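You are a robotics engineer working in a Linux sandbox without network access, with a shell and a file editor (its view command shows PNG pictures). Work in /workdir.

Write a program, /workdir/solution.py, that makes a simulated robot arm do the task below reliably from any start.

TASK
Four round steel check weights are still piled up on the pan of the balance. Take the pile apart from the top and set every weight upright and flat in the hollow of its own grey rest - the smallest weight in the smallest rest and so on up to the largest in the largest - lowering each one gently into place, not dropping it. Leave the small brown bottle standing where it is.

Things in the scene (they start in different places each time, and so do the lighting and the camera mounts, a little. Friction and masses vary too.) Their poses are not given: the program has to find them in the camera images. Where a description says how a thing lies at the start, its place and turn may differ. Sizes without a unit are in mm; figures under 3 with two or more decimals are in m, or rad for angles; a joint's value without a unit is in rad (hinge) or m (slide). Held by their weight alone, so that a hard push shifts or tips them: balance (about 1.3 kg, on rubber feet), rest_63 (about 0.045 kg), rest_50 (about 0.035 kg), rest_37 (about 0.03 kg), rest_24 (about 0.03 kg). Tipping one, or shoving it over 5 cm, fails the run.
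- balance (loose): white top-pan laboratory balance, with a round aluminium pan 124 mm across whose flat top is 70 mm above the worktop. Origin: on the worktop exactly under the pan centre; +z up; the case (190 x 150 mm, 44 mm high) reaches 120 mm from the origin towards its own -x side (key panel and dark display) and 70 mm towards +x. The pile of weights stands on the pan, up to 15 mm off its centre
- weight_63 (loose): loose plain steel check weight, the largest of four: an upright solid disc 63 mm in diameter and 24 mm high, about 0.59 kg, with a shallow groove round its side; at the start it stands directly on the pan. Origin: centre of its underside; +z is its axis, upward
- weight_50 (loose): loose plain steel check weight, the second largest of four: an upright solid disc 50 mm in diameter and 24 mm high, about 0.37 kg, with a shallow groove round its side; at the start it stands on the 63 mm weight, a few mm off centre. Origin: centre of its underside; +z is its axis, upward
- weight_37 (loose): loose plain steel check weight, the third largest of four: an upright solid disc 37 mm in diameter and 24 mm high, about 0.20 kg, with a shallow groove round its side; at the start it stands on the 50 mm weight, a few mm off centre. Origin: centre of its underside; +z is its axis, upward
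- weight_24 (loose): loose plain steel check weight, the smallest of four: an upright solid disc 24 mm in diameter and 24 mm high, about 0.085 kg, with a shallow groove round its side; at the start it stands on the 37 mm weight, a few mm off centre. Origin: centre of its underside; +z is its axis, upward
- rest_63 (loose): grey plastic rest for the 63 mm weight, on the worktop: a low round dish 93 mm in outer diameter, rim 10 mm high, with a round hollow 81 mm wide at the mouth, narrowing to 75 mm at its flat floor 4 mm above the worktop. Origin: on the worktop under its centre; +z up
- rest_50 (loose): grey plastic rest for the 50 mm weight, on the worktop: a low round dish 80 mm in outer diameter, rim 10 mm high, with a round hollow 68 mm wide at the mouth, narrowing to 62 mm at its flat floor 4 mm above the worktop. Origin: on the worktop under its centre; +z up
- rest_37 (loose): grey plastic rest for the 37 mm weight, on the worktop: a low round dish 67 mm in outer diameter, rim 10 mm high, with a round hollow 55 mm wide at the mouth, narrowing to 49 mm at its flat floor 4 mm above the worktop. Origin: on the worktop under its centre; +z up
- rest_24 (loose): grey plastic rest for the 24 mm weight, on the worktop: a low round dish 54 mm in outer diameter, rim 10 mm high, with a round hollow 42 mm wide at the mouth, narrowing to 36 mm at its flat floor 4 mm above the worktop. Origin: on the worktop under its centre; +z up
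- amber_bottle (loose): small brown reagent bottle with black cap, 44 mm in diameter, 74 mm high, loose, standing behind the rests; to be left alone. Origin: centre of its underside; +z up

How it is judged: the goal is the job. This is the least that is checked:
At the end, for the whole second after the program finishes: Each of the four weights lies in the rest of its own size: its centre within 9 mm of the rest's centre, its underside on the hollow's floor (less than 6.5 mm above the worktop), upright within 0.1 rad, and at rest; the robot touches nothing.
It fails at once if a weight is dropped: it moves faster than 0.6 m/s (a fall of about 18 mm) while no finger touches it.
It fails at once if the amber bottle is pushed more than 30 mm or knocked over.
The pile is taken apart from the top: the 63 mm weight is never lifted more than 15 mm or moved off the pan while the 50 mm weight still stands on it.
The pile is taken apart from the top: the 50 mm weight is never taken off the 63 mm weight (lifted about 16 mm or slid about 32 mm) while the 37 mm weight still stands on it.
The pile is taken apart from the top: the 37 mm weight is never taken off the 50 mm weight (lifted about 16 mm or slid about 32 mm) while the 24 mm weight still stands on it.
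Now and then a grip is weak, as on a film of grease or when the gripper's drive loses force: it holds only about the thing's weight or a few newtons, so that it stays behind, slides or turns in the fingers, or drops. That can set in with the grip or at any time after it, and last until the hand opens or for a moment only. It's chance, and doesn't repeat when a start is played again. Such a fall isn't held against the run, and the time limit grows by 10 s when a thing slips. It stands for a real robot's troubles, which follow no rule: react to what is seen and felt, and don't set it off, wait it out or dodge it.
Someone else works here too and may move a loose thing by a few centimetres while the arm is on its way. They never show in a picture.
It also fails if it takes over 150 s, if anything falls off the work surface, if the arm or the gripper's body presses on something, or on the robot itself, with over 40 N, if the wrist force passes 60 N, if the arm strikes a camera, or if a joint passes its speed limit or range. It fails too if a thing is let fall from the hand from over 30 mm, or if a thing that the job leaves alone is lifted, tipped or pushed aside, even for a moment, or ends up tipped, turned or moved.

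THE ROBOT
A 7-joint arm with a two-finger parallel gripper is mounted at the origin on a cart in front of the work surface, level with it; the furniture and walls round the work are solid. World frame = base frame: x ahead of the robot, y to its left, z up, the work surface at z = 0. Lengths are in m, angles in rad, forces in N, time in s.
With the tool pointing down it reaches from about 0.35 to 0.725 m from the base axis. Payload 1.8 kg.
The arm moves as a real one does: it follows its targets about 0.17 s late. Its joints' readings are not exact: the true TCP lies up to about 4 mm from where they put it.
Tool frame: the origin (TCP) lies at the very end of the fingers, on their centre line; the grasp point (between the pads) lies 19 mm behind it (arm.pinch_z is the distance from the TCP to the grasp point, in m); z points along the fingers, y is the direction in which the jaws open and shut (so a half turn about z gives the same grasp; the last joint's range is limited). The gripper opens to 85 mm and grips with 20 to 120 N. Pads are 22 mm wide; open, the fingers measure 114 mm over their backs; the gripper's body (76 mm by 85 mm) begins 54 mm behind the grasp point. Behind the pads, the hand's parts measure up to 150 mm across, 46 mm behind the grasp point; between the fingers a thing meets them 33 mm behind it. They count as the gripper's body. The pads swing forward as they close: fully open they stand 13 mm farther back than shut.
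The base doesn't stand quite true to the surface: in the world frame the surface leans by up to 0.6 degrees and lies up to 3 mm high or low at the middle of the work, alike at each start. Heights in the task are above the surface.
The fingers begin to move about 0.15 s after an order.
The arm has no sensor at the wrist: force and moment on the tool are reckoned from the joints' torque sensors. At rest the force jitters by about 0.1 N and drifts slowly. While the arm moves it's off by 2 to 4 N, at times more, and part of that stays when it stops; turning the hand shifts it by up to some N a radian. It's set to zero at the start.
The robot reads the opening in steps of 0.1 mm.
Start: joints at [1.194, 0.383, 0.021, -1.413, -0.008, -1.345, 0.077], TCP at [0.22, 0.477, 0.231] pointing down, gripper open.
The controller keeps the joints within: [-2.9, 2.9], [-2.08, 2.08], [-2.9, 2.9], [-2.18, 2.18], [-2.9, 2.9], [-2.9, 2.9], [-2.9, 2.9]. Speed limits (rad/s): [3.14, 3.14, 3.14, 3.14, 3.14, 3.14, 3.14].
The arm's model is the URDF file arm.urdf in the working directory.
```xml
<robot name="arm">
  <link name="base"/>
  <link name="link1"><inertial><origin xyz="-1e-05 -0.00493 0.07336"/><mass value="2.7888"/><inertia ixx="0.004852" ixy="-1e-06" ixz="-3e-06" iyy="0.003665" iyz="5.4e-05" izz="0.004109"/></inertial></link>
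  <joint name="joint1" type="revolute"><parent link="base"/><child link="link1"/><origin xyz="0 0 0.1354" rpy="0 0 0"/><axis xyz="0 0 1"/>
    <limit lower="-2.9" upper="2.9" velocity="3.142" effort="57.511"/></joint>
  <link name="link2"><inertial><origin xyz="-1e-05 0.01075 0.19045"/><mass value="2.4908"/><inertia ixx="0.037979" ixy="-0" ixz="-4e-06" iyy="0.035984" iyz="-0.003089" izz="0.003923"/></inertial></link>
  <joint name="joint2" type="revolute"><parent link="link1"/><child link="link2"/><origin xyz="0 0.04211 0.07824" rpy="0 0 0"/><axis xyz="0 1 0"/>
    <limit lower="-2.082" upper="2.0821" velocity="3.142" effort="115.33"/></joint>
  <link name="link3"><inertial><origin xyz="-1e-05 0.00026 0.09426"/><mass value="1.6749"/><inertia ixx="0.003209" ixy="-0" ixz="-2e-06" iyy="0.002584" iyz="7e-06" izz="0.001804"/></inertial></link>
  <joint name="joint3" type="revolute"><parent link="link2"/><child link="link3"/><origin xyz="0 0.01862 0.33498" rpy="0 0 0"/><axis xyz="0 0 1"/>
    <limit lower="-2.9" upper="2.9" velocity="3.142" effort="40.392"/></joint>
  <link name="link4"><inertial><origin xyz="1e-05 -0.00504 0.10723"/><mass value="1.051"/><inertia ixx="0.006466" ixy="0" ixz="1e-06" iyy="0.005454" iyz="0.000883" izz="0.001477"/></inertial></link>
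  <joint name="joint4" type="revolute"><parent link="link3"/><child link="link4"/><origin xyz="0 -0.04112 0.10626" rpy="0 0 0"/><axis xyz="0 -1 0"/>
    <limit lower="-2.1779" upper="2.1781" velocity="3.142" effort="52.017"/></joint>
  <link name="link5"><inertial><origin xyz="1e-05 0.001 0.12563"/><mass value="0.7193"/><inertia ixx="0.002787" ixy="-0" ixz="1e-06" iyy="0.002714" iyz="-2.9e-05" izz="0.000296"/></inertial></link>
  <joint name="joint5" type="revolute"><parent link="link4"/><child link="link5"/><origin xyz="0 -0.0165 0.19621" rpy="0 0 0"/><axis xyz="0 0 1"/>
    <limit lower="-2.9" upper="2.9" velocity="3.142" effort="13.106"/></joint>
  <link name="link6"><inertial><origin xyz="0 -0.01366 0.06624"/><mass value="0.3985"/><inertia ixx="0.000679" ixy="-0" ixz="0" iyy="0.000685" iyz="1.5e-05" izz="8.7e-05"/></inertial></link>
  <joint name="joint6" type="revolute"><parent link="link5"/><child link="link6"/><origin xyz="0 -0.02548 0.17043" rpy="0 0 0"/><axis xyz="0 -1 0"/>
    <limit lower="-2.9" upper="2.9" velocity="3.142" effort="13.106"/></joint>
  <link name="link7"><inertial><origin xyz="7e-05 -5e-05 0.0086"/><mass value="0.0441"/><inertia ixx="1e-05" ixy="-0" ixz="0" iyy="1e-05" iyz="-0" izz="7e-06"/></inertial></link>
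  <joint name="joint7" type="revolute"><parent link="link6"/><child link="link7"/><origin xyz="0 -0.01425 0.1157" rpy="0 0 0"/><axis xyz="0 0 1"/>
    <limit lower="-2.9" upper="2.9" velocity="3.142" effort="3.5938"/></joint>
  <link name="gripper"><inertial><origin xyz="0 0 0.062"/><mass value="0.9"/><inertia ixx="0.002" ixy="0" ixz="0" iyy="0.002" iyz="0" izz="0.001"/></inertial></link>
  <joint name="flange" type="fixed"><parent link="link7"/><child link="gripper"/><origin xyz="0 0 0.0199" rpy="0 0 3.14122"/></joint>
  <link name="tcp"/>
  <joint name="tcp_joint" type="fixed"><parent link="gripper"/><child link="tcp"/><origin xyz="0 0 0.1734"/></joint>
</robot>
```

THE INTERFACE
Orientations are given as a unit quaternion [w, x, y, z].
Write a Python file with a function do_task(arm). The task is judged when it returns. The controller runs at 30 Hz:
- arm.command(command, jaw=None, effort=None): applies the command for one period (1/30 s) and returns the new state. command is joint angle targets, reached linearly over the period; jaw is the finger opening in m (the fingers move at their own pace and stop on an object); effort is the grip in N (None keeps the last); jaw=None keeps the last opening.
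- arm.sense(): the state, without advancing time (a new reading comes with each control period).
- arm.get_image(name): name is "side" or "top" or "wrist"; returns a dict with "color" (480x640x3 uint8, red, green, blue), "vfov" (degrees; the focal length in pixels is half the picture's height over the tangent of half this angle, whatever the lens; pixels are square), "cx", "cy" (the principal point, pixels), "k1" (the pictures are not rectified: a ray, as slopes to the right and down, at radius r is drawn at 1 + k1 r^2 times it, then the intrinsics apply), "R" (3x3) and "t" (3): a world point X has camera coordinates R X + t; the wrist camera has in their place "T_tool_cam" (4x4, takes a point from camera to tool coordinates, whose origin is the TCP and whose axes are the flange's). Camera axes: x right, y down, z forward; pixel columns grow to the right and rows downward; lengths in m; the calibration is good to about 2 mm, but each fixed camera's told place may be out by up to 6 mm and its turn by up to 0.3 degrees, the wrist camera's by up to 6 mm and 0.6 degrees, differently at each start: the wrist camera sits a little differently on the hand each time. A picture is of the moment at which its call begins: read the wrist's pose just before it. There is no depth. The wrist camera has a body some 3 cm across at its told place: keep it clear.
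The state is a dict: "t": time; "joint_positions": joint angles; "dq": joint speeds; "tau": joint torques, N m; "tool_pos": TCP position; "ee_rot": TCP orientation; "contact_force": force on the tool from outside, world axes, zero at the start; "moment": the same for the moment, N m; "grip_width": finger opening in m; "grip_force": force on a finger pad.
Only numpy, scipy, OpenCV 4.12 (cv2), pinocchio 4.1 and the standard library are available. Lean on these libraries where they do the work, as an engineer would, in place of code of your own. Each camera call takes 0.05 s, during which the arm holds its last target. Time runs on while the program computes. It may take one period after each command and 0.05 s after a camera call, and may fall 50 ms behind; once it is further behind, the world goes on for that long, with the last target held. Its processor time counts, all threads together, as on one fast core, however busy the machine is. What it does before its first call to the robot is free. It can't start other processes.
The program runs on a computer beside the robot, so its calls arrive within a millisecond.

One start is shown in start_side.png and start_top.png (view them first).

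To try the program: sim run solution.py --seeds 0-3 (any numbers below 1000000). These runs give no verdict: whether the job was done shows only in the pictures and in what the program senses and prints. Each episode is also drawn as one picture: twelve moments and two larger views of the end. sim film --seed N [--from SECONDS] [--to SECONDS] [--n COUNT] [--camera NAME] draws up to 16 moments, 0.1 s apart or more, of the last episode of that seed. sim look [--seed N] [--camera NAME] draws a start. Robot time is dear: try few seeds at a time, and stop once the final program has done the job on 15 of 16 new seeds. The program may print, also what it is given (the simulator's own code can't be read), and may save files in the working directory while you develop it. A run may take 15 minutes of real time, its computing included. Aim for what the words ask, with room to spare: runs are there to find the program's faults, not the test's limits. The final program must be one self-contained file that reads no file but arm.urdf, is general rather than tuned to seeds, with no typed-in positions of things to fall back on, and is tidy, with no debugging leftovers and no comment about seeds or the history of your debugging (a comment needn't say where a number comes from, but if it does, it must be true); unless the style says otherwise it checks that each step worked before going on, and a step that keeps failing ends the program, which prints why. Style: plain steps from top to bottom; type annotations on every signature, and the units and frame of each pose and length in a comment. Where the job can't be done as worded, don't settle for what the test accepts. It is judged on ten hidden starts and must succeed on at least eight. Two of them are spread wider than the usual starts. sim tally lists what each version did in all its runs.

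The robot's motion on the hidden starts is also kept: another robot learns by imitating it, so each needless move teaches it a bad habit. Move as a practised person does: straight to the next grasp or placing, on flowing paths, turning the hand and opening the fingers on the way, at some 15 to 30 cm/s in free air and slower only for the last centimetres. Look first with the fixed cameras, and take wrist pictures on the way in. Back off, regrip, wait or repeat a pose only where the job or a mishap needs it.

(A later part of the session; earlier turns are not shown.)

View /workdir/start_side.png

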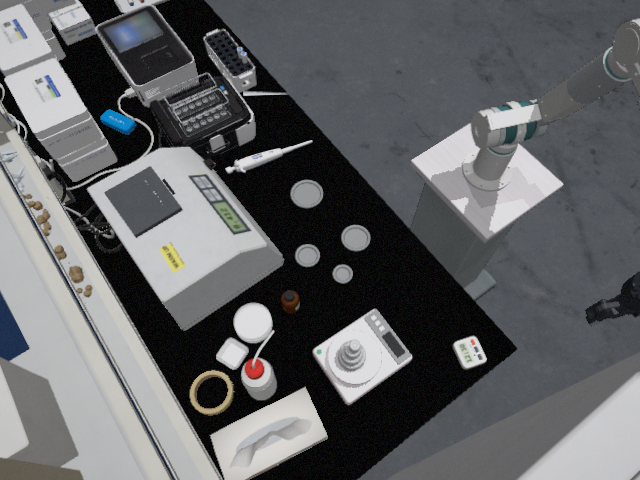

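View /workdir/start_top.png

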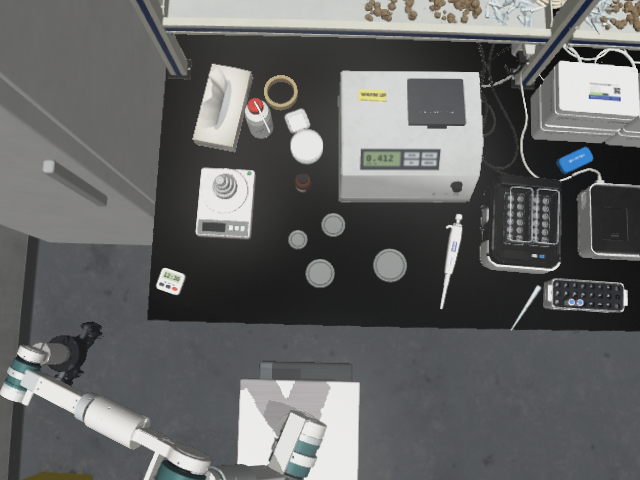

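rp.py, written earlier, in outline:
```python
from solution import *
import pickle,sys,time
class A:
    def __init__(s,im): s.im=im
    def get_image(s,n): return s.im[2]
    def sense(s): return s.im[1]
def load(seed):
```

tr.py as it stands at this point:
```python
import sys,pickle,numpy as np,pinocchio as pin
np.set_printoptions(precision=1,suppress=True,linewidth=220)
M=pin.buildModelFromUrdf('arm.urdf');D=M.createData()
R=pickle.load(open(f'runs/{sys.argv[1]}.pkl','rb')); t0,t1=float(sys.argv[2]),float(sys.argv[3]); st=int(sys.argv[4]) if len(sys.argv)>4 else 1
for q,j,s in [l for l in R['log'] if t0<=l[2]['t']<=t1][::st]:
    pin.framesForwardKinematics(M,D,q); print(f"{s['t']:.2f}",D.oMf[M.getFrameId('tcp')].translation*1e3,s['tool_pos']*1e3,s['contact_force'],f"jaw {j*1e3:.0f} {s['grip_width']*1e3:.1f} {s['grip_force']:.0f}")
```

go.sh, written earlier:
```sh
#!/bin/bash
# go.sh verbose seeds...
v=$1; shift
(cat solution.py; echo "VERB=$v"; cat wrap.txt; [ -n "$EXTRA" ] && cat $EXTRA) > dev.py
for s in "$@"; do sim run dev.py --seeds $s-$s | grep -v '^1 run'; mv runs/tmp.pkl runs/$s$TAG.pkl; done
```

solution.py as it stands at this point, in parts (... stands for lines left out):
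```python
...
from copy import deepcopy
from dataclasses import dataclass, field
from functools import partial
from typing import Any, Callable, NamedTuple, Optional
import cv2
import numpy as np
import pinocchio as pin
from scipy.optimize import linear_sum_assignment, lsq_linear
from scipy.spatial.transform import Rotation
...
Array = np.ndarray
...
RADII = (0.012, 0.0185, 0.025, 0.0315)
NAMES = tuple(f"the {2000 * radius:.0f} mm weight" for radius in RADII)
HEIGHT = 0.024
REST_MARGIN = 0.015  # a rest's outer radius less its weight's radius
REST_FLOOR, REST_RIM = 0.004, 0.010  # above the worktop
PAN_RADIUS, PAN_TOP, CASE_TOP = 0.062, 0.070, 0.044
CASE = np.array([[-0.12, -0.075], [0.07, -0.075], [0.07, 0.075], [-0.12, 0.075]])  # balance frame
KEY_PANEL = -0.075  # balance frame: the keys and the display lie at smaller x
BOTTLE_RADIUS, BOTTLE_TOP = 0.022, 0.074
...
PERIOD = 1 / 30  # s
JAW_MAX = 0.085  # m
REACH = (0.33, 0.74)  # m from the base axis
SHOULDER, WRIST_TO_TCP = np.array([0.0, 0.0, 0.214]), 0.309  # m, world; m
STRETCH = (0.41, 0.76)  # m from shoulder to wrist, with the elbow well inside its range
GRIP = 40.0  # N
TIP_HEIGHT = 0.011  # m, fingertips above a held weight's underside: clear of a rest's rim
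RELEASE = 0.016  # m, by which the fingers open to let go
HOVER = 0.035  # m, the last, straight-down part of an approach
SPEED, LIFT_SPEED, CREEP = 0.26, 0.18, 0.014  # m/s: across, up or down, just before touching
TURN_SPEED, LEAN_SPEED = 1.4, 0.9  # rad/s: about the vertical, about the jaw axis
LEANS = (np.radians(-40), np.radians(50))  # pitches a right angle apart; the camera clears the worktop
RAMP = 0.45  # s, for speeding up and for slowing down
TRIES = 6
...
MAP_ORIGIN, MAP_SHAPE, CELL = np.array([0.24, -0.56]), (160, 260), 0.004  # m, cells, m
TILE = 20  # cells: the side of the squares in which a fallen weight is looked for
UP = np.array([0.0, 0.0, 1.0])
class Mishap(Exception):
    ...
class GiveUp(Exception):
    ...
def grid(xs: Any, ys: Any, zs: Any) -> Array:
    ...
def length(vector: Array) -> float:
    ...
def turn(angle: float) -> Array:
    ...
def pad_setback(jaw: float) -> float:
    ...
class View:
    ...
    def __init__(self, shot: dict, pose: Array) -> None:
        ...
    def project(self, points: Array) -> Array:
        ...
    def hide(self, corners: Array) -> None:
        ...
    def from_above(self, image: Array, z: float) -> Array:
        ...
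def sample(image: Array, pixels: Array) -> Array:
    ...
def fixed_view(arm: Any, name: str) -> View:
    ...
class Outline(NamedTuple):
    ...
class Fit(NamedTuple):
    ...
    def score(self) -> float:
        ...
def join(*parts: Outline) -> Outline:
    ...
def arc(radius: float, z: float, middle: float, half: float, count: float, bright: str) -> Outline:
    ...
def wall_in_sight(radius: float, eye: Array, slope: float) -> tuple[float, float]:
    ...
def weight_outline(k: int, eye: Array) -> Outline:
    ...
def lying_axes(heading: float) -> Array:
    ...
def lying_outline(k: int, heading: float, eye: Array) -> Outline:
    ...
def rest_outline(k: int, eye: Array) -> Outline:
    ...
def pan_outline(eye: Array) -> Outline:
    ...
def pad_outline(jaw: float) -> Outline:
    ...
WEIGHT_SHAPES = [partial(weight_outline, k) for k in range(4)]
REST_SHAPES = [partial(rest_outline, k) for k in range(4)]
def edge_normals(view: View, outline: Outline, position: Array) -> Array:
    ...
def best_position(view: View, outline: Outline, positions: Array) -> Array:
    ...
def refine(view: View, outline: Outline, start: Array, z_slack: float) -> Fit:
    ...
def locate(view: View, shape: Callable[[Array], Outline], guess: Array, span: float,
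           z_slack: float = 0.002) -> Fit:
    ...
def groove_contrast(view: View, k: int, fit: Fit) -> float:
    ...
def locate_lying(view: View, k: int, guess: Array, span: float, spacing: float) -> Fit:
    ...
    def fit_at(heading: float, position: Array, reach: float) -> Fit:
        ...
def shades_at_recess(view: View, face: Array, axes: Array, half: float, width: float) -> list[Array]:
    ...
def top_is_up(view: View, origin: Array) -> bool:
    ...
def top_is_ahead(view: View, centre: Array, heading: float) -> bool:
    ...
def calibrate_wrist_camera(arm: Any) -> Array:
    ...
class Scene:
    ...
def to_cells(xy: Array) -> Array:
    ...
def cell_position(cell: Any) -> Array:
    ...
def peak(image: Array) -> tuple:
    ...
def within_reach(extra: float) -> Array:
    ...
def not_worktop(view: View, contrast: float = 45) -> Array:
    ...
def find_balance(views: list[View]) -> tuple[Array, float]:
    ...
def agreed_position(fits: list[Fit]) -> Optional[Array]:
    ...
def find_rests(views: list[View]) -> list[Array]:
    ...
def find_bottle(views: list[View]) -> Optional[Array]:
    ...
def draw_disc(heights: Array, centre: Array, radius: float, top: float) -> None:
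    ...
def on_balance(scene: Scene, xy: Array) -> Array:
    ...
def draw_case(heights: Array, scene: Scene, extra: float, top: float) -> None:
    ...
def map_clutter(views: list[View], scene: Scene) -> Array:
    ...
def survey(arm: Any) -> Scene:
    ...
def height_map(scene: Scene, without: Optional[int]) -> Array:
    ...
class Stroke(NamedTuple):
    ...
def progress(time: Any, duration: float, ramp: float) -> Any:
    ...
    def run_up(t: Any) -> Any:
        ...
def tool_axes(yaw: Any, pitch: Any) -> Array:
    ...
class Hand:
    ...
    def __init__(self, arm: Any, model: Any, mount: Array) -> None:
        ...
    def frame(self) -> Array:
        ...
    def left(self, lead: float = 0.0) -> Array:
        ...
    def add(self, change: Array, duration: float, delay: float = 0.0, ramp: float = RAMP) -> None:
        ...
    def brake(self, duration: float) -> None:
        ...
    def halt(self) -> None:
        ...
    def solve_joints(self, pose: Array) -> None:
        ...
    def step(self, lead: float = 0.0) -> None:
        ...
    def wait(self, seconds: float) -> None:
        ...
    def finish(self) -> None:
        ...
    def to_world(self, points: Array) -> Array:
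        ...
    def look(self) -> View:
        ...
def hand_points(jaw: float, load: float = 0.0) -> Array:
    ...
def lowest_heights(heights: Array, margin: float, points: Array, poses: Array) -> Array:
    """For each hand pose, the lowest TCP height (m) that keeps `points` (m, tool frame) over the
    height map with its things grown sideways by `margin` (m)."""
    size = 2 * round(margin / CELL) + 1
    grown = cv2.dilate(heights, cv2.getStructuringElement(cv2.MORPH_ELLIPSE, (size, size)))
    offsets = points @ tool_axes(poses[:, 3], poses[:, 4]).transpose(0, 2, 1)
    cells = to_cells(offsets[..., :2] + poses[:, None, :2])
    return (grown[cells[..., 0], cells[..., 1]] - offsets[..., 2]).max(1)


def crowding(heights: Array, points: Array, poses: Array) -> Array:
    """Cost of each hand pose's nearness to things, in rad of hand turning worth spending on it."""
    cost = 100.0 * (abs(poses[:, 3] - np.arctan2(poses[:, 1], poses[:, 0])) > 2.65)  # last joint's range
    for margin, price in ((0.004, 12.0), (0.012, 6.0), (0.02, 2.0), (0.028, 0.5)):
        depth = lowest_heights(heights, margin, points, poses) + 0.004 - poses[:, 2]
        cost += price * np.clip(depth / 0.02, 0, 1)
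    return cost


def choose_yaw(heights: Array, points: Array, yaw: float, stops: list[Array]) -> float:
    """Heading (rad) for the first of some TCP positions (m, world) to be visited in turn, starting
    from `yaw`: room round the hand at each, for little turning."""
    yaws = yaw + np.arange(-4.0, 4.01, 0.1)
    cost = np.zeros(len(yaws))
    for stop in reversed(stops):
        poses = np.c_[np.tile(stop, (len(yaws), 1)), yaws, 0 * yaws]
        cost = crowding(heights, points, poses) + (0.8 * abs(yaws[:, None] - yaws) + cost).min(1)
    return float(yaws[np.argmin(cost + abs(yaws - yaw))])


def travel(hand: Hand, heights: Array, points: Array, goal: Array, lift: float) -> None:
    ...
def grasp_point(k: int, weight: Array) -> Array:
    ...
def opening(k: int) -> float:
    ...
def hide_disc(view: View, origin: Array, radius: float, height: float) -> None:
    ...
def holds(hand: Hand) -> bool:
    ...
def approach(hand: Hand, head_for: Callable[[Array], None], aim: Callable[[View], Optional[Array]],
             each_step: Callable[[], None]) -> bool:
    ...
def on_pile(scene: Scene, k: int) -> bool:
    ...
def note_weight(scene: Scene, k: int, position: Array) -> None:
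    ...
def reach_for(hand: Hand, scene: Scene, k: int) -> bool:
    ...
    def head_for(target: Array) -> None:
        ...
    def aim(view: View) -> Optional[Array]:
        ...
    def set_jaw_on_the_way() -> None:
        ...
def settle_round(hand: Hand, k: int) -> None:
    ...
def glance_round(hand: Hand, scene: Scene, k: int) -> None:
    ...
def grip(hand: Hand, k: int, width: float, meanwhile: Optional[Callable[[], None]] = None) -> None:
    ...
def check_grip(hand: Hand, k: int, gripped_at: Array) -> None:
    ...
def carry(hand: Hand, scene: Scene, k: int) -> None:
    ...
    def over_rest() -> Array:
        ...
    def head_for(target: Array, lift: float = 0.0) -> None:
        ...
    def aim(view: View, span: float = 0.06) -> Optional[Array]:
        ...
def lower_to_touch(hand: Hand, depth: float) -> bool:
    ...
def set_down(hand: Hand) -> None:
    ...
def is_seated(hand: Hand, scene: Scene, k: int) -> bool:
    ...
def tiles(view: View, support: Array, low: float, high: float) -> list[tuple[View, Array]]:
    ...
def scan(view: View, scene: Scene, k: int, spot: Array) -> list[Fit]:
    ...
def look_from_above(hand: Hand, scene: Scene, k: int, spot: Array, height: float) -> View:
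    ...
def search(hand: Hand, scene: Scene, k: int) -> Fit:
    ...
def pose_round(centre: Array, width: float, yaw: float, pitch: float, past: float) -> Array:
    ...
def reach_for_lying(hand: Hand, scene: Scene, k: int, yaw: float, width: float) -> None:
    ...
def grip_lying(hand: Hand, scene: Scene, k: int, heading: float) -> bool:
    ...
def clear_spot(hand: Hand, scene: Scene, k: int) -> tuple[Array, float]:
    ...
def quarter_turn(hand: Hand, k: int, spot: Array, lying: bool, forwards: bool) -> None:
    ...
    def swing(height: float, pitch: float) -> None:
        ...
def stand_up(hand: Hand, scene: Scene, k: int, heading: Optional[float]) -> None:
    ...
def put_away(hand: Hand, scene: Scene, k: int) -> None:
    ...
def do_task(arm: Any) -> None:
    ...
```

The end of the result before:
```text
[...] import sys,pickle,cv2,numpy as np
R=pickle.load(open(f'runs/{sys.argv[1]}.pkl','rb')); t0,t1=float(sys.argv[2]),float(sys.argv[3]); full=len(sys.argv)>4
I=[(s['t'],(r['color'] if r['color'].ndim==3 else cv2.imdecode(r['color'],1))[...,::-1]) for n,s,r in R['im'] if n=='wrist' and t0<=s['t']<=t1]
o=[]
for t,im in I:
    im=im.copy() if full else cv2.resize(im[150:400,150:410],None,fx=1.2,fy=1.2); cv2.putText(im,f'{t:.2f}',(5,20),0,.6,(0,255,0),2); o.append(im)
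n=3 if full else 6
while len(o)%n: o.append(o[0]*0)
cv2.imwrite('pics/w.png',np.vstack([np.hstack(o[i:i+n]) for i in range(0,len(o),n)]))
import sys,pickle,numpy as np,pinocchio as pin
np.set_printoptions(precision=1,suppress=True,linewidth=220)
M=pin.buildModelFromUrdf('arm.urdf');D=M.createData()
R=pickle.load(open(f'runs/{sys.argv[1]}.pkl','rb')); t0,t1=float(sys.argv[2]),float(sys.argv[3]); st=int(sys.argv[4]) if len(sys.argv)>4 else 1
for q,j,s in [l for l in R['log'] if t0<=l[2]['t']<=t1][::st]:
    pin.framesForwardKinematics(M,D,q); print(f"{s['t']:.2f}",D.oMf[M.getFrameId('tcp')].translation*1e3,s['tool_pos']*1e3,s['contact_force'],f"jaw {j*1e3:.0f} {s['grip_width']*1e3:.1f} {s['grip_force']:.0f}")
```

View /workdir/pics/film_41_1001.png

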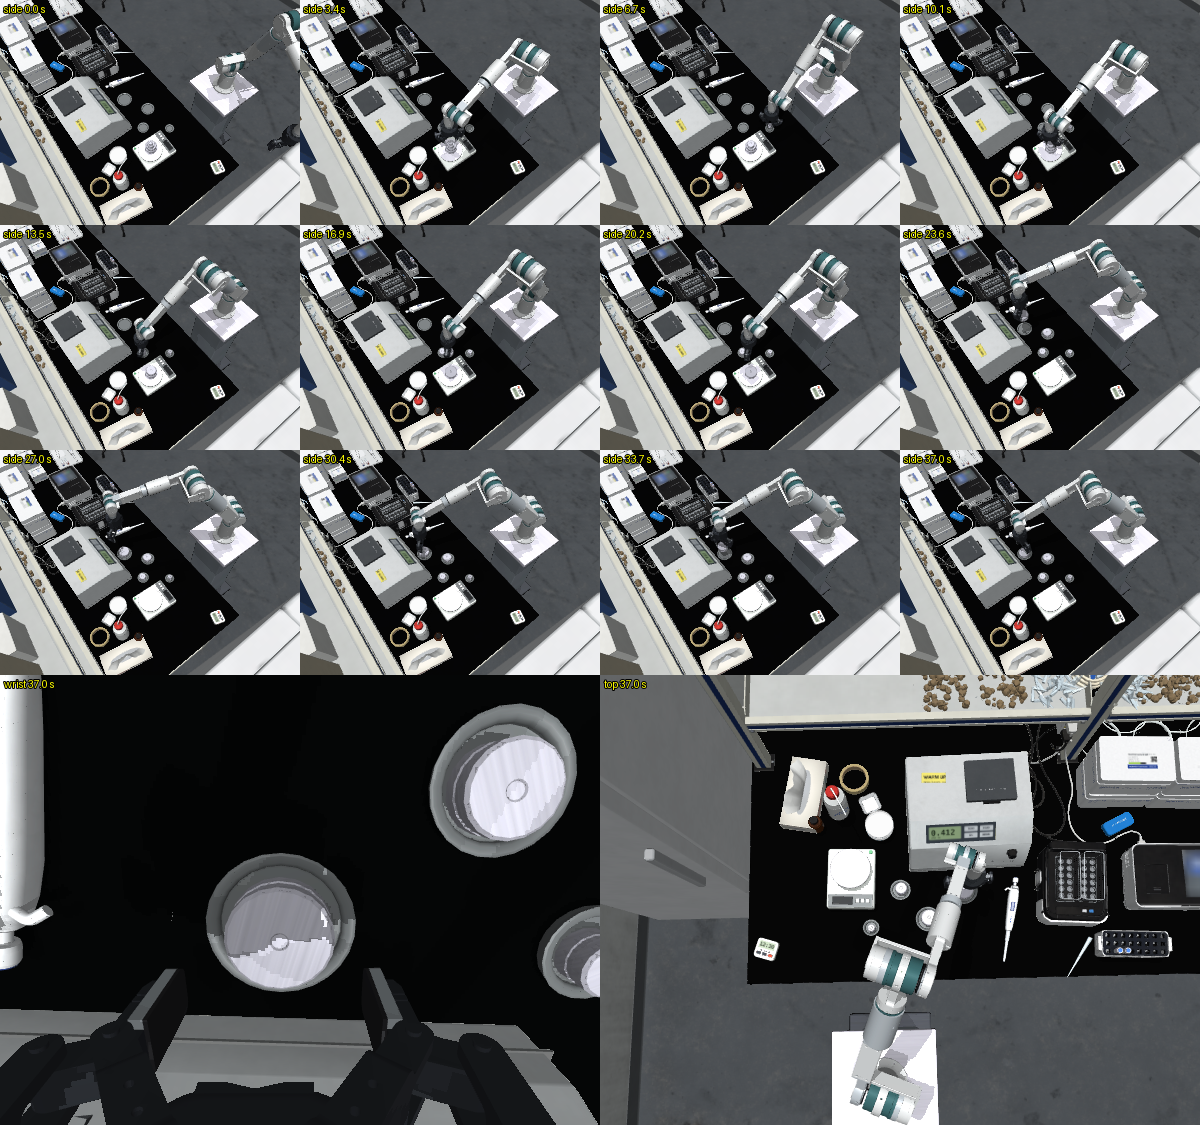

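```bash
cd /workdir; cat > t20.py <<'E'
from rp import *
R,look=load(1001)
class B:
    def __init__(s): s.i=iter([im for im in R['im'] if im[0]!='wrist'])
    def get_image(s,n): return next(s.i)[2]
sc=survey(B())
sc.rests[3]=np.array([.578,-.265,0])
H=height_map(sc,3)
c=to_cells(sc.rests[3][:2])
np.set_printoptions(precision=0,linewidth=250,suppress=True)
print('x',(MAP_ORIGIN[0]+CELL*np.arange(c[0]+8,c[0]+34))*1e3)
for dy in range(-24,25,4): print(round((MAP_ORIGIN[1]+CELL*(c[1]+dy))*1e3),H[c[0]+8:c[0]+34,c[1]+dy]*1e3)
tgt=grasp_point(3,sc.rests[3]+UP*.008); P=hand_points(.063+RELEASE)
for yaw in np.arange(-3.2,2.4,.2):
    pose=np.r_[tgt,yaw,0][None]; out=[]
    for m in (-.02,-.012,-.004,0,.004,.012,.02):
        s=2*round(abs(m)/CELL)+1; K=cv2.getStructuringElement(cv2.MORPH_ELLIPSE,(s,s))
        h=cv2.erode(H,K) if m<0 else cv2.dilate(H,K)
        out.append((lowest_heights(h,0,P,pose)[0]+.004-tgt[2])*1e3)
    print(f'{yaw:.1f}',np.array(out))
for q,j,s in R['log'][::10]:
    if s['t']>22:
        Rm=Rotation.from_quat(np.roll(s['ee_rot'],-1)).as_matrix(); print(f"{s['t']:.1f}",s['tool_pos']*1e3,round(np.arctan2(Rm[1,0],Rm[0,0]),2),s['contact_force'],round(s['grip_width']*1e3),round(q[6],2))
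E
python t20.py
```

```text
x [608. 612. 616. 620. 624. 628. 632. 636. 640. 644. 648. 652. 656. 660. 664. 668. 672. 676. 680. 684. 688. 692. 696. 700. 704. 708.]
-360 [  0.   0.   0.   0.   0.   0.   0.   0.   0.   0.  75.  90. 105. 120. 135. 165. 165. 165. 180. 210. 210. 210. 210. 210. 210. 210.]
-344 [  0.   0.   0.   0.   0.   0.   0.   0.   0.  60.  75.  90. 105. 120. 150. 165. 180. 180. 195. 210. 210. 210. 210. 210. 210. 210.]
-328 [  0.   0.   0.   0.   0.   0.   0.   0.   0.   0.  75.  90. 105. 135. 150. 165. 180. 210. 210. 210. 210. 210. 210. 210. 210. 210.]
-312 [  0.   0.   0.   0.   0.   0.   0.   0.   0.   0.  75.  90. 120. 135. 150. 165. 195. 210. 210. 210. 210. 210. 210. 210. 210. 210.]
-296 [ 10.   0.   0.   0.   0.   0.   0.   0.   0.   0.  75. 105. 120. 135. 150. 165. 195. 195. 210. 210. 210. 210. 210. 210. 210. 210.]
-280 [  4.   4.  10.  10.   0.   0.   0.   0.   0.   0.  90. 105. 120. 135. 165. 165. 180. 210. 210. 210. 210. 210. 210. 210. 210. 210.]
-264 [  4.   4.   4.  10.  10.   0.   0.   0.   0.   0.  90. 105. 120. 135. 150. 165. 195. 210. 210. 210. 210. 210. 210. 210. 210. 210.]
-248 [  4.   4.  10.  10.   0.   0.   0.   0.   0.  75.  75. 105. 120. 135. 150. 180. 195. 210. 210. 210. 210. 210. 210. 210. 210. 210.]
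-232 [ 10.   0.   0.   0.   0.   0.   0.   0.   0.   0.  90. 105. 120. 135. 165. 180. 195. 210. 210. 210. 210. 210. 210. 210. 210. 210.]
-216 [  0.   0.   0.   0.   0.   0.   0.   0.   0.   0.  90. 105. 120. 135. 165. 180. 195. 210. 210. 210. 210. 210. 210. 210. 210. 210.]
-200 [  0.   0.   0.   0.   0.   0.   0.   0.   0.   0.  90. 105. 120. 150. 165. 180. 195. 210. 210. 210. 210. 210. 210. 210. 210. 210.]
-184 [  0.   0.   0.   0.   0.   0.   0.   0.   0.  75.  90. 105. 135. 150. 165. 180. 210. 210. 210. 210. 210. 210. 210. 210. 210. 210.]
-168 [  0.   0.   0.   0.   0.   0.   0.   0.   0.  75.  90. 105. 135. 150. 165. 180. 210. 210. 210. 210. 210. 210. 210. 210. 210. 210.]
-3.2 [-20. -20. -20. -10. -10. -10. -10.]
-3.0 [-20. -20. -20. -10. -10. -10. -10.]
-2.8 [-20. -20. -20. -10. -10. -10.  -7.]
-2.6 [-20. -20. -20. -10. -10. -10.  36.]
-2.4 [-20. -20. -20. -10.   6.  51.  81.]
-2.2 [-20. -20.   6.  21.  51.  81. 126.]
-2.0 [-20. -20.  36.  51.  66.  96. 141.]
-1.8 [-20. -20.  36.  51.  66.  96. 141.]
-1.6 [-20. -20.   6.  36.  51.  81. 126.]
-1.4 [-20. -20.  36.  51.  66. 111. 141.]
-1.2 [-20. -20.  36.  51.  66. 111. 141.]
-1.0 [-20. -20.  21.  36.  51.  96. 126.]
-0.8 [-20. -20. -20. -10.  21.  51.  96.]
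-0.6 [-20. -20. -13.  17.  32.  77.  77.]
-0.4 [-20.   2.  32.  47.  77.  77.  77.]
-0.2 [-13.  32.  47.  77.  77.  77.  77.]
0.0 [ 2. 47. 77. 77. 77. 77. 77.]
0.2 [32. 47. 77. 77. 77. 77. 77.]
0.4 [32. 62. 77. 77. 77. 77. 77.]
0.6 [ 2. 47. 77. 77. 77. 77. 77.]
0.8 [-20.   2.  47.  62.  77.  77.  81.]
1.0 [-20. -20.   6.  21.  51.  81. 126.]
1.2 [-20. -20.  36.  51.  66. 111. 141.]
1.4 [-20. -20.  36.  51.  66. 111. 141.]
1.6 [-20. -20.  21.  36.  51.  96. 126.]
1.8 [-20. -20.  21.  51.  66.  96. 141.]
2.0 [-20. -20.  36.  51.  66. 111. 141.]
2.2 [-20. -20.  21.  36.  51.  96. 126.]
22.1 [634.  80.  75.] 2.34 [-3. -2.  5.] 61 -2.14
22.4 [627.  78.  97.] 2.34 [-3.  2. -6.] 61 -2.18
22.8 [621.  -5. 159.] 2.29 [-3. -4. -4.] 61 -2.26
23.1 [608. -87. 184.] 2.24 [-2. -2. -6.] 61 -2.35
23.4 [ 596. -170.  190.] 2.2 [-3. -2. -5.] 61 -2.44
23.8 [ 582. -256.  168.] 2.15 [-3. -3. -4.] 61 -2.5
24.2 [ 579. -270.   92.] 2.15 [-5. -2. -5.] 61 -2.5
24.6 [ 576. -272.   46.] 2.15 [-9. -3. -5.] 61 -2.5
25.0 [ 576. -271.   17.] 2.15 [-9. -2. -5.] 61 -2.5
25.4 [ 573. -273.   16.] 2.15 [-9. -2. -2.] 79 -2.5
25.7 [ 570. -278.   17.] 2.15 [-9. -2. -2.] 85 -2.5
26.1 [ 570. -277.   17.] 2.15 [-8. -3. -3.] 85 -2.5
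26.4 [ 570. -274.   50.] 2.14 [-9. -2. -2.] 85 -2.5
26.8 [ 572. -276.  110.] 2.13 [-4. -4. -1.] 85 -2.5
27.1 [ 588. -284.  171.] 2.15 [-4. -1. -1.] 85 -2.55
27.4 [ 599. -326.  186.] 2.14 [-3. -3.  1.] 85 -2.57
27.8 [ 602. -325.  181.] 2.14 [-3. -1. -0.] 85 -2.57
28.3 [ 600. -326.  181.] 2.08 [-1. -2. -0.] 85 -2.38
28.6 [ 598. -321.  187.] 1.71 [-0. -2. -1.] 85 -1.92
29.0 [ 593. -311.  187.] 1.18 [ 1. -1. -1.] 85 -1.38
29.4 [ 586. -300.  187.] 0.59 [ 2. -2.  0.] 85 -0.78
29.8 [ 581. -290.  182.] 0.07 [ 4. -3.  1.] 85 -0.24
30.2 [ 576. -277.  122.] -0.52 [ 3. -5.  1.] 85 0.32
30.7 [ 574. -270.   53.] -0.77 [ 3. -6. -1.] 85 0.4
31.1 [ 574. -267.   19.] -0.76 [ 3. -6. -0.] 85 0.4
31.5 [ 574. -268.    9.] -0.76 [ 3. -6. -3.] 62 0.4
31.9 [ 572. -266.   10.] -0.76 [ 4. -7. -5.] 62 0.4
32.3 [ 572. -267.   66.] -0.76 [ 2. -5. -5.] 62 0.42
32.6 [ 566. -264.  130.] -0.99 [ 2. -5. -6.] 62 0.87
33.1 [ 568. -262.  151.] -1.57 [ 0. -7. -7.] 62 1.43
33.5 [ 574. -262.  146.] -2.16 [-0. -7. -6.] 62 2.02
33.9 [ 579. -262.   85.] -2.68 [-1. -6. -5.] 62 2.57
34.3 [ 582. -263.   46.] -3.05 [-2. -5. -5.] 62 2.71
34.7 [ 580. -263.   15.] -3.06 [-3. -5. -6.] 62 2.71
35.0 [ 579. -264.   10.] -3.06 [-4. -3.  1.] 62 2.71
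35.4 [ 579. -266.   10.] -3.06 [-3. -5.  0.] 79 2.71
35.8 [ 578. -265.   39.] -3.06 [-3. -5. -0.] 79 2.71
```

```bash
cd /workdir; cp solution.py sol_v41.py; python - <<'E'
s=open('solution.py').read()
s=s.replace('''    height map with its things grown sideways by `margin` (m)."""
    size = 2 * round(margin / CELL) + 1
    grown = cv2.dilate(heights, cv2.getStructuringElement(cv2.MORPH_ELLIPSE, (size, size)))
''','''    height map with its things grown sideways by `margin` (m), or shrunk if that is negative."""
    size, grow = 2 * round(abs(margin) / CELL) + 1, cv2.dilate if margin > 0 else cv2.erode
    grown = grow(heights, cv2.getStructuringElement(cv2.MORPH_ELLIPSE, (size, size)))
''')
s=s.replace("((0.004, 12.0), (0.012, 6.0),","((-0.012, 24.0), (-0.004, 12.0), (0.004, 12.0), (0.012, 6.0),")
s=s.replace("np.arange(-4.0, 4.01, 0.1)","np.arange(-6.0, 6.01, 0.1)")
open('solution.py','w').write(s)
E
EXTRA=i3.txt ./go.sh 0 1001 | grep -v outline; python tr.py 1001 20 40 8
```

```text
seed 1001: ran (29.64 s, 0.42 s of it while the program computed)
  peaks (forces smoothed over 0.04 s; joint_speed as a share of its limit): {'wrist_N': 9.02, 'joint_speed': 0.53}; upsets: ['rest_63 was moved 31 mm at 17.4 s']
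  printed:
    yaw 1.14 [0.644 0.088 0.153] [0.]
    yaw 0.74 [0.465 0.026 0.019] [0.]
    At 7.6 s the 24 mm weight stands in its rest, 0.9 mm off centre.
    yaw 0.74 [0.637 0.085 0.128] [0.]
    yaw 2.34 [ 0.584 -0.07   0.018] [0.]
    At 13.4 s the 37 mm weight stands in its rest, 1.4 mm off centre.
    yaw 2.34 [0.635 0.083 0.102] [0.]
    yaw 2.34 [ 0.489 -0.15   0.016] [0.]
    At 19.1 s the 50 mm weight stands in its rest, 0.5 mm off centre.
    yaw 2.34 [0.633 0.084 0.075] [0.]
    yaw -3.06 [ 0.581 -0.266  0.013] [0.2]
    At 27.5 s the 63 mm weight stands in its rest, 0.5 mm off centre.
    All four weights stand in their rests.
seed 1001 drawn, picture: /workdir/pics/film_43_1001.png
20.01 [560.4 -34.3 113.3] [538.4 -68.6  96.7] [-3.2 -3.7 -0.7] jaw 85 85.0 0
20.27 [595.3  22.1 111.9] [574.2 -12.2 114.9] [-2.2 -2.9 -0.6] jaw 85 85.0 0
20.54 [626.3  72.3 110.2] [608.3  44.3 112.2] [-3.3 -2.  -0.5] jaw 85 85.0 0
20.91 [633.3  81.8 110.1] [631.9  82.  111.1] [-2.6 -2.5 -0.1] jaw 85 85.0 0
21.23 [633.4  80.8  95.8] [633.1  80.5 108. ] [-3.2 -2.   1. ] jaw 85 85.0 0
21.54 [633.2  80.9  74.8] [633.8  80.6  82.5] [-2.5 -0.8 -0.1] jaw 85 85.0 0
21.96 [633.2  80.9  74.5] [634.   80.2  75.4] [-3.  -1.3  5.3] jaw 0 61.3 48
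22.23 [633.   79.7  90.4] [633.6  80.2  75.5] [-0.6 -1.   0.9] jaw 0 61.3 48
22.49 [630.7  63.9 136. ] [629.1  80.7 102.1] [-1.1 -2.5 -4.9] jaw 0 61.3 47
22.76 [627.1  40.2 177.7] [626.6  58.8 148.5] [-2.7 -1.5 -5.4] jaw 0 61.3 47
23.02 [623.6  16.6 186.2] [623.6  34.4 176.8] [-0.7  0.7 -5.8] jaw 0 61.3 47
23.29 [620.   -7.  186.2] [622.3   9.8 183. ] [ 2.  -0.2 -4.7] jaw 0 61.3 47
23.56 [616.5 -30.7 186.2] [618.8 -13.7 183. ] [ 2.  -1.1 -5.3] jaw 0 61.3 47
23.82 [613.  -54.3 186.2] [615.4 -37.2 183. ] [ 2.2 -1.9 -5.5] jaw 0 61.3 47
24.09 [609.4 -78.  186.2] [612.  -60.9 183.1] [ 3.8 -2.7 -5.5] jaw 0 61.3 47
24.36 [ 605.9 -101.6  186.2] [608.5 -84.4 183.1] [ 2.2 -4.5 -5.3] jaw 0 61.3 47
24.62 [ 602.4 -125.3  186.2] [ 604.8 -108.   183. ] [ 2.2 -4.9 -6.1] jaw 0 61.3 47
24.89 [ 598.8 -148.9  186.2] [ 600.  -131.4  183.1] [ 2.5 -3.8 -5.8] jaw 0 61.3 47
25.16 [ 595.3 -172.6  186.2] [ 596.2 -155.   184.6] [ 1.3 -6.3 -4.8] jaw 0 61.3 47
25.43 [ 591.7 -196.2  185.8] [ 592.8 -178.4  184.6] [-0.  -7.7 -6.3] jaw 0 61.3 47
25.69 [ 588.2 -219.9  163.6] [ 588.9 -201.9  179.4] [-0.4 -6.4 -5.5] jaw 0 61.3 47
26.01 [ 583.6 -247.2  107.5] [ 587.8 -230.5  136.4] [-2.1 -7.3 -7.2] jaw 0 61.3 47
26.32 [ 579.9 -262.    57.7] [ 581.8 -253.2   82.1] [-2.7 -5.3 -5.9] jaw 0 61.3 47
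26.64 [ 580.4 -262.7   29.2] [ 581.7 -260.5   46.7] [-2.6 -4.9 -5. ] jaw 0 61.3 47
26.96 [ 580.6 -262.8   13. ] [ 581.1 -261.7   19.2] [-3.  -4.8 -4.8] jaw 0 61.3 47
27.23 [ 580.6 -262.8    9.2] [ 580.9 -262.7   11.9] [-3.  -3.8 -3.1] jaw 0 61.3 47
27.49 [ 580.6 -262.8   11.9] [ 581.3 -262.    11.2] [-2.9 -3.8 -1.9] jaw 79 67.1 0
27.81 [ 580.6 -262.8   27.6] [ 578.8 -262.9   11.7] [-3.3 -4.2 -2. ] jaw 79 79.0 0
28.07 [ 580.6 -262.8   58.9] [ 579.4 -264.3   41.2] [-3.3 -4.3 -0.9] jaw 79 79.0 0
```

```bash
cd /workdir; awk 'length>120' solution.py; grep -n -i -E 'seed|debug|todo|LOG|pickle' solution.py; python -m pyflakes solution.py 2>&1 | head; md5sum solution.py; sim run solution.py --seeds 2000-2003
```

```text
408:        raised = cv2.morphologyEx(view.from_above(view.gray, REST_RIM), cv2.MORPH_TOPHAT, np.ones((25, 25)))
451:    bare = cv2.morphologyEx(1 - views[0].from_above(masks[0], 0.0), cv2.MORPH_OPEN, np.ones((7, 7)))
571:            error = np.r_[pose[:3] - now.translation, pin.log3(axes @ now.rotation.T)]
6a60dff81209a4232ad8167870dafa8a  solution.py
seed 2000: ran (28.4 s, 0.45 s of it while the program computed)
  peaks (forces smoothed over 0.04 s; joint_speed as a share of its limit): {'wrist_N': 6.76, 'joint_speed': 0.18}; upsets: ['rest_63 was moved 18 mm at 2.6 s']
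  printed:
    At 8.3 s the 24 mm weight stands in its rest, 0.4 mm off centre.
    At 14.9 s the 37 mm weight stands in its rest, 0.6 mm off centre.
    At 20.8 s the 50 mm weight stands in its rest, 1.3 mm off centre.
    At 26.4 s the 63 mm weight stands in its rest, 1.2 mm off centre.
    All four weights stand in their rests.
seed 2001: ran (31.32 s, 0.5 s of it while the program computed)
  peaks (forces smoothed over 0.04 s; joint_speed as a share of its limit): {'wrist_N': 9.56, 'joint_speed': 0.4}
  printed:
    At 8.1 s the 24 mm weight stands in its rest, 0.3 mm off centre.
    At 14.8 s the 37 mm weight stands in its rest, 0.3 mm off centre.
    At 18.0 s the 50 mm weight slipped from the fingers.
    At 23.2 s the 50 mm weight stands in its rest, 0.4 mm off centre.
    At 29.3 s the 63 mm weight stands in its rest, 1.2 mm off centre.
    All four weights stand in their rests.
seed 2002: ran (30.97 s, 0.45 s of it while the program computed)
  peaks (forces smoothed over 0.04 s; joint_speed as a share of its limit): {'wrist_N': 7.97, 'joint_speed': 0.36}
  printed:
    At 7.5 s the 24 mm weight stands in its rest, 1.2 mm off centre.
    At 14.8 s the 37 mm weight stands in its rest, 1.0 mm off centre.
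    At 22.2 s the 50 mm weight stands in its rest, 1.6 mm off centre.
    At 28.9 s the 63 mm weight stands in its rest, 0.7 mm off centre.
    All four weights stand in their rests.
seed 2003: ran (29.42 s, 0.4 s of it while the program computed)
  peaks (forces smoothed over 0.04 s; joint_speed as a share of its limit): {'wrist_N': 8.19, 'joint_speed': 0.2}
  printed:
    At 7.7 s the 24 mm weight stands in its rest, 0.1 mm off centre.
    At 14.1 s the 37 mm weight stands in its rest, 1.0 mm off centre.
    At 20.5 s the 50 mm weight stands in its rest, 0.9 mm off centre.
    At 27.4 s the 63 mm weight stands in its rest, 1.0 mm off centre.
    All four weights stand in their rests.
seed 2000 drawn, picture: /workdir/pics/film_47_2000.png
seed 2001 drawn, picture: /workdir/pics/film_47_2001.png
seed 2002 drawn, picture: /workdir/pics/film_47_2002.png
seed 2003 drawn, picture: /workdir/pics/film_47_2003.png
4 run
```

View /workdir/pics/film_47_2001.png

```bash
cd /workdir; sim film --seed 2001 --from 17 --to 21 --n 12
```

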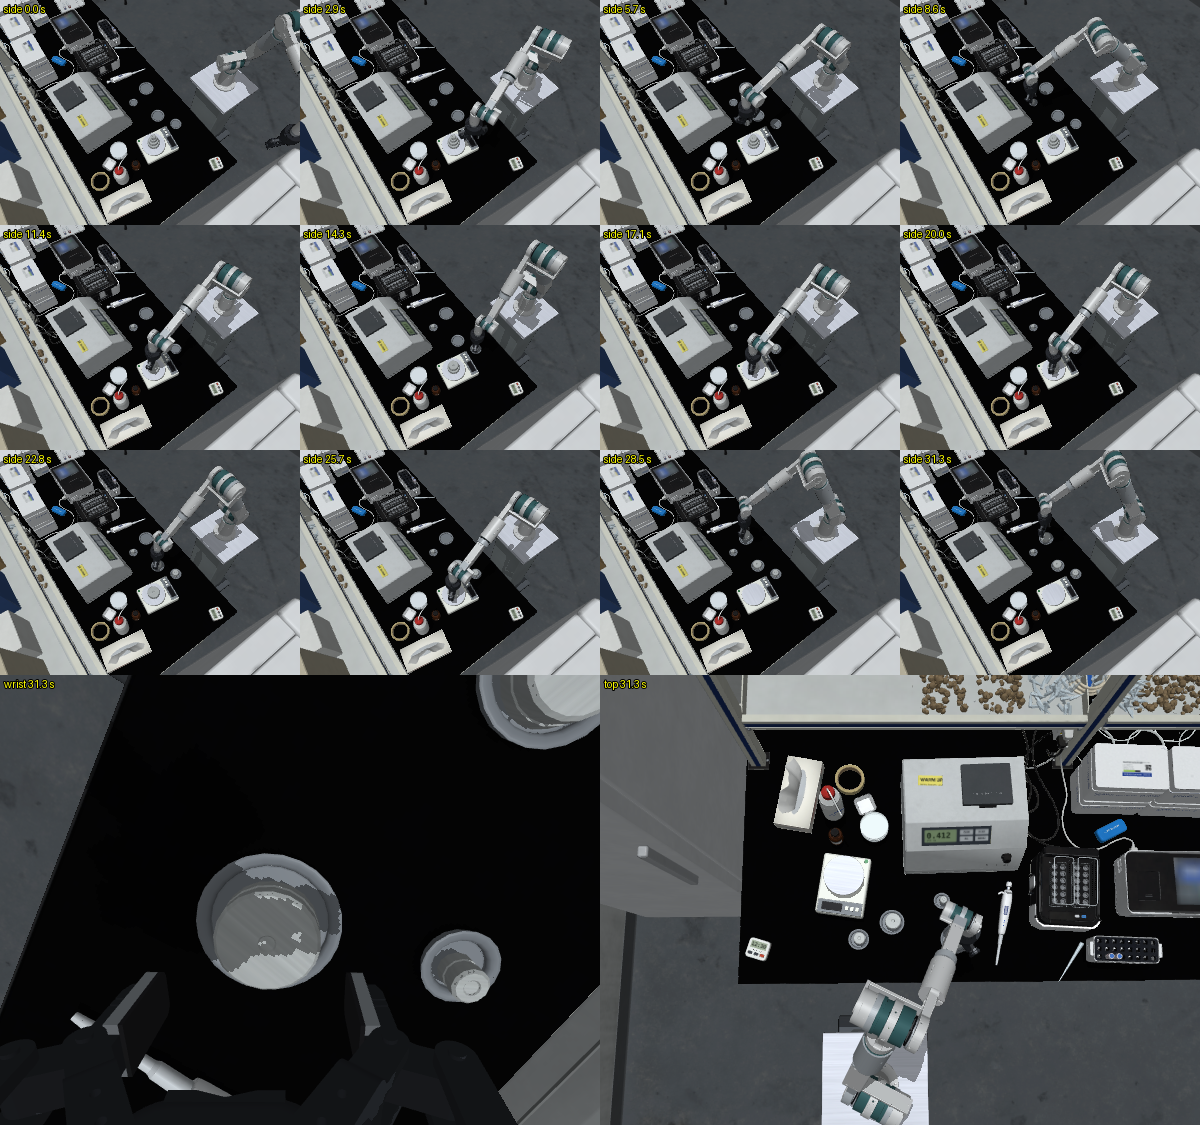

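```text
picture: /workdir/pics/part_4_2001.png
```

View /workdir/pics/part_4_2001.png

```bash
cd /workdir; sim film --seed 2001 --from 17.2 --to 19.6 --n 12 --camera wrist
```

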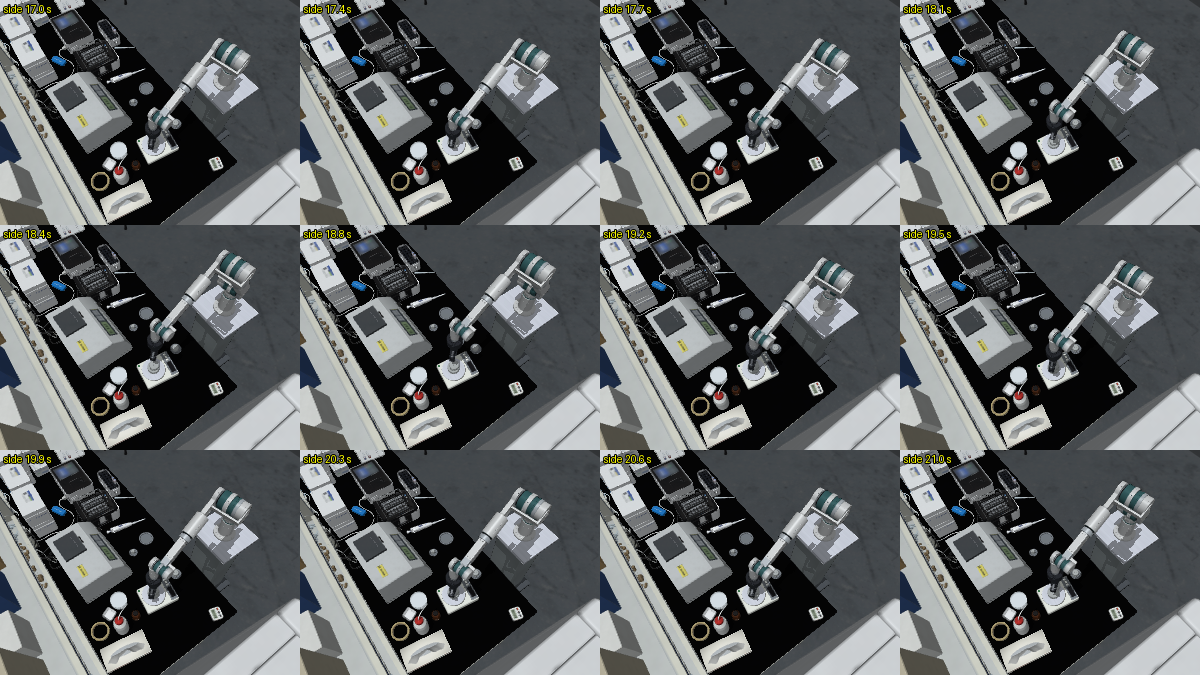

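```text
picture: /workdir/pics/part_5_2001.png
```

View /workdir/pics/part_5_2001.png

```bash
cd /workdir; sim run solution.py --seeds 2004-2007
```

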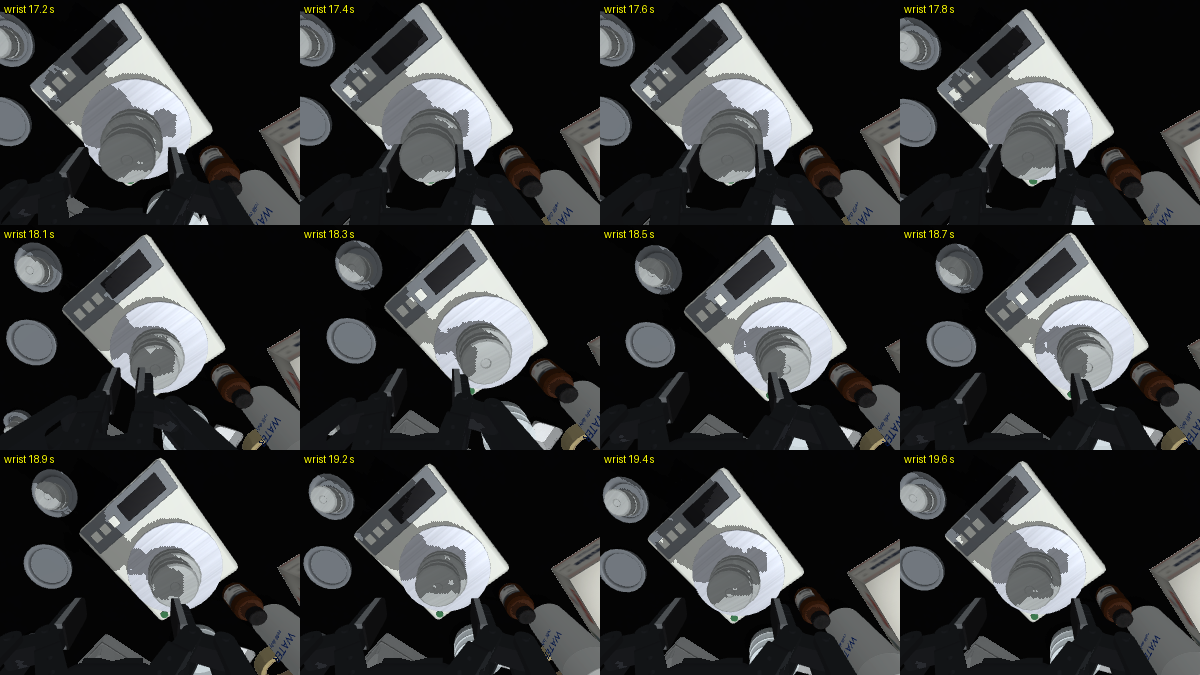

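```text
seed 2004: ran (28.04 s, 0.47 s of it while the program computed)
  peaks (forces smoothed over 0.04 s; joint_speed as a share of its limit): {'wrist_N': 7.49, 'joint_speed': 0.18}; upsets: ['rest_63 was moved 35 mm at 5.7 s']
  printed:
    At 7.2 s the 24 mm weight stands in its rest, 0.9 mm off centre.
    At 13.0 s the 37 mm weight stands in its rest, 1.0 mm off centre.
    At 19.2 s the 50 mm weight stands in its rest, 1.2 mm off centre.
    At 26.0 s the 63 mm weight stands in its rest, 0.7 mm off centre.
    All four weights stand in their rests.
seed 2005: ran (29.07 s, 0.47 s of it while the program computed)
  peaks (forces smoothed over 0.04 s; joint_speed as a share of its limit): {'wrist_N': 10.91, 'joint_speed': 0.32}; upsets: ['rest_63 was moved 27 mm at 18.1 s']
  printed:
    At 7.5 s the 24 mm weight stands in its rest, 1.2 mm off centre.
    At 13.4 s the 37 mm weight stands in its rest, 1.4 mm off centre.
    At 19.5 s the 50 mm weight stands in its rest, 1.4 mm off centre.
    At 27.1 s the 63 mm weight stands in its rest, 1.8 mm off centre.
    All four weights stand in their rests.
seed 2006: ran (30.0 s, 0.42 s of it while the program computed)
  peaks (forces smoothed over 0.04 s; joint_speed as a share of its limit): {'wrist_N': 8.03, 'joint_speed': 0.37}; upsets: ['rest_63 was moved 24 mm at 3.3 s']
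  printed:
    At 7.7 s the 24 mm weight stands in its rest, 0.4 mm off centre.
    At 14.4 s the 37 mm weight stands in its rest, 0.3 mm off centre.
    At 21.4 s the 50 mm weight stands in its rest, 0.2 mm off centre.
    At 28.0 s the 63 mm weight stands in its rest, 0.8 mm off centre.
    All four weights stand in their rests.
seed 2007: ran (27.55 s, 0.48 s of it while the program computed)
  peaks (forces smoothed over 0.04 s; joint_speed as a share of its limit): {'wrist_N': 9.51, 'joint_speed': 0.26}; upsets: ['rest_63 was moved 34 mm at 5.2 s']
  printed:
    At 7.4 s the 24 mm weight stands in its rest, 0.9 mm off centre.
    At 13.2 s the 37 mm weight stands in its rest, 1.3 mm off centre.
    At 18.9 s the 50 mm weight stands in its rest, 1.7 mm off centre.
    At 25.5 s the 63 mm weight stands in its rest, 1.6 mm off centre.
    All four weights stand in their rests.
seed 2004 drawn, picture: /workdir/pics/film_51_2004.png
seed 2005 drawn, picture: /workdir/pics/film_51_2005.png
seed 2006 drawn, picture: /workdir/pics/film_51_2006.png
seed 2007 drawn, picture: /workdir/pics/film_51_2007.png
4 run
```

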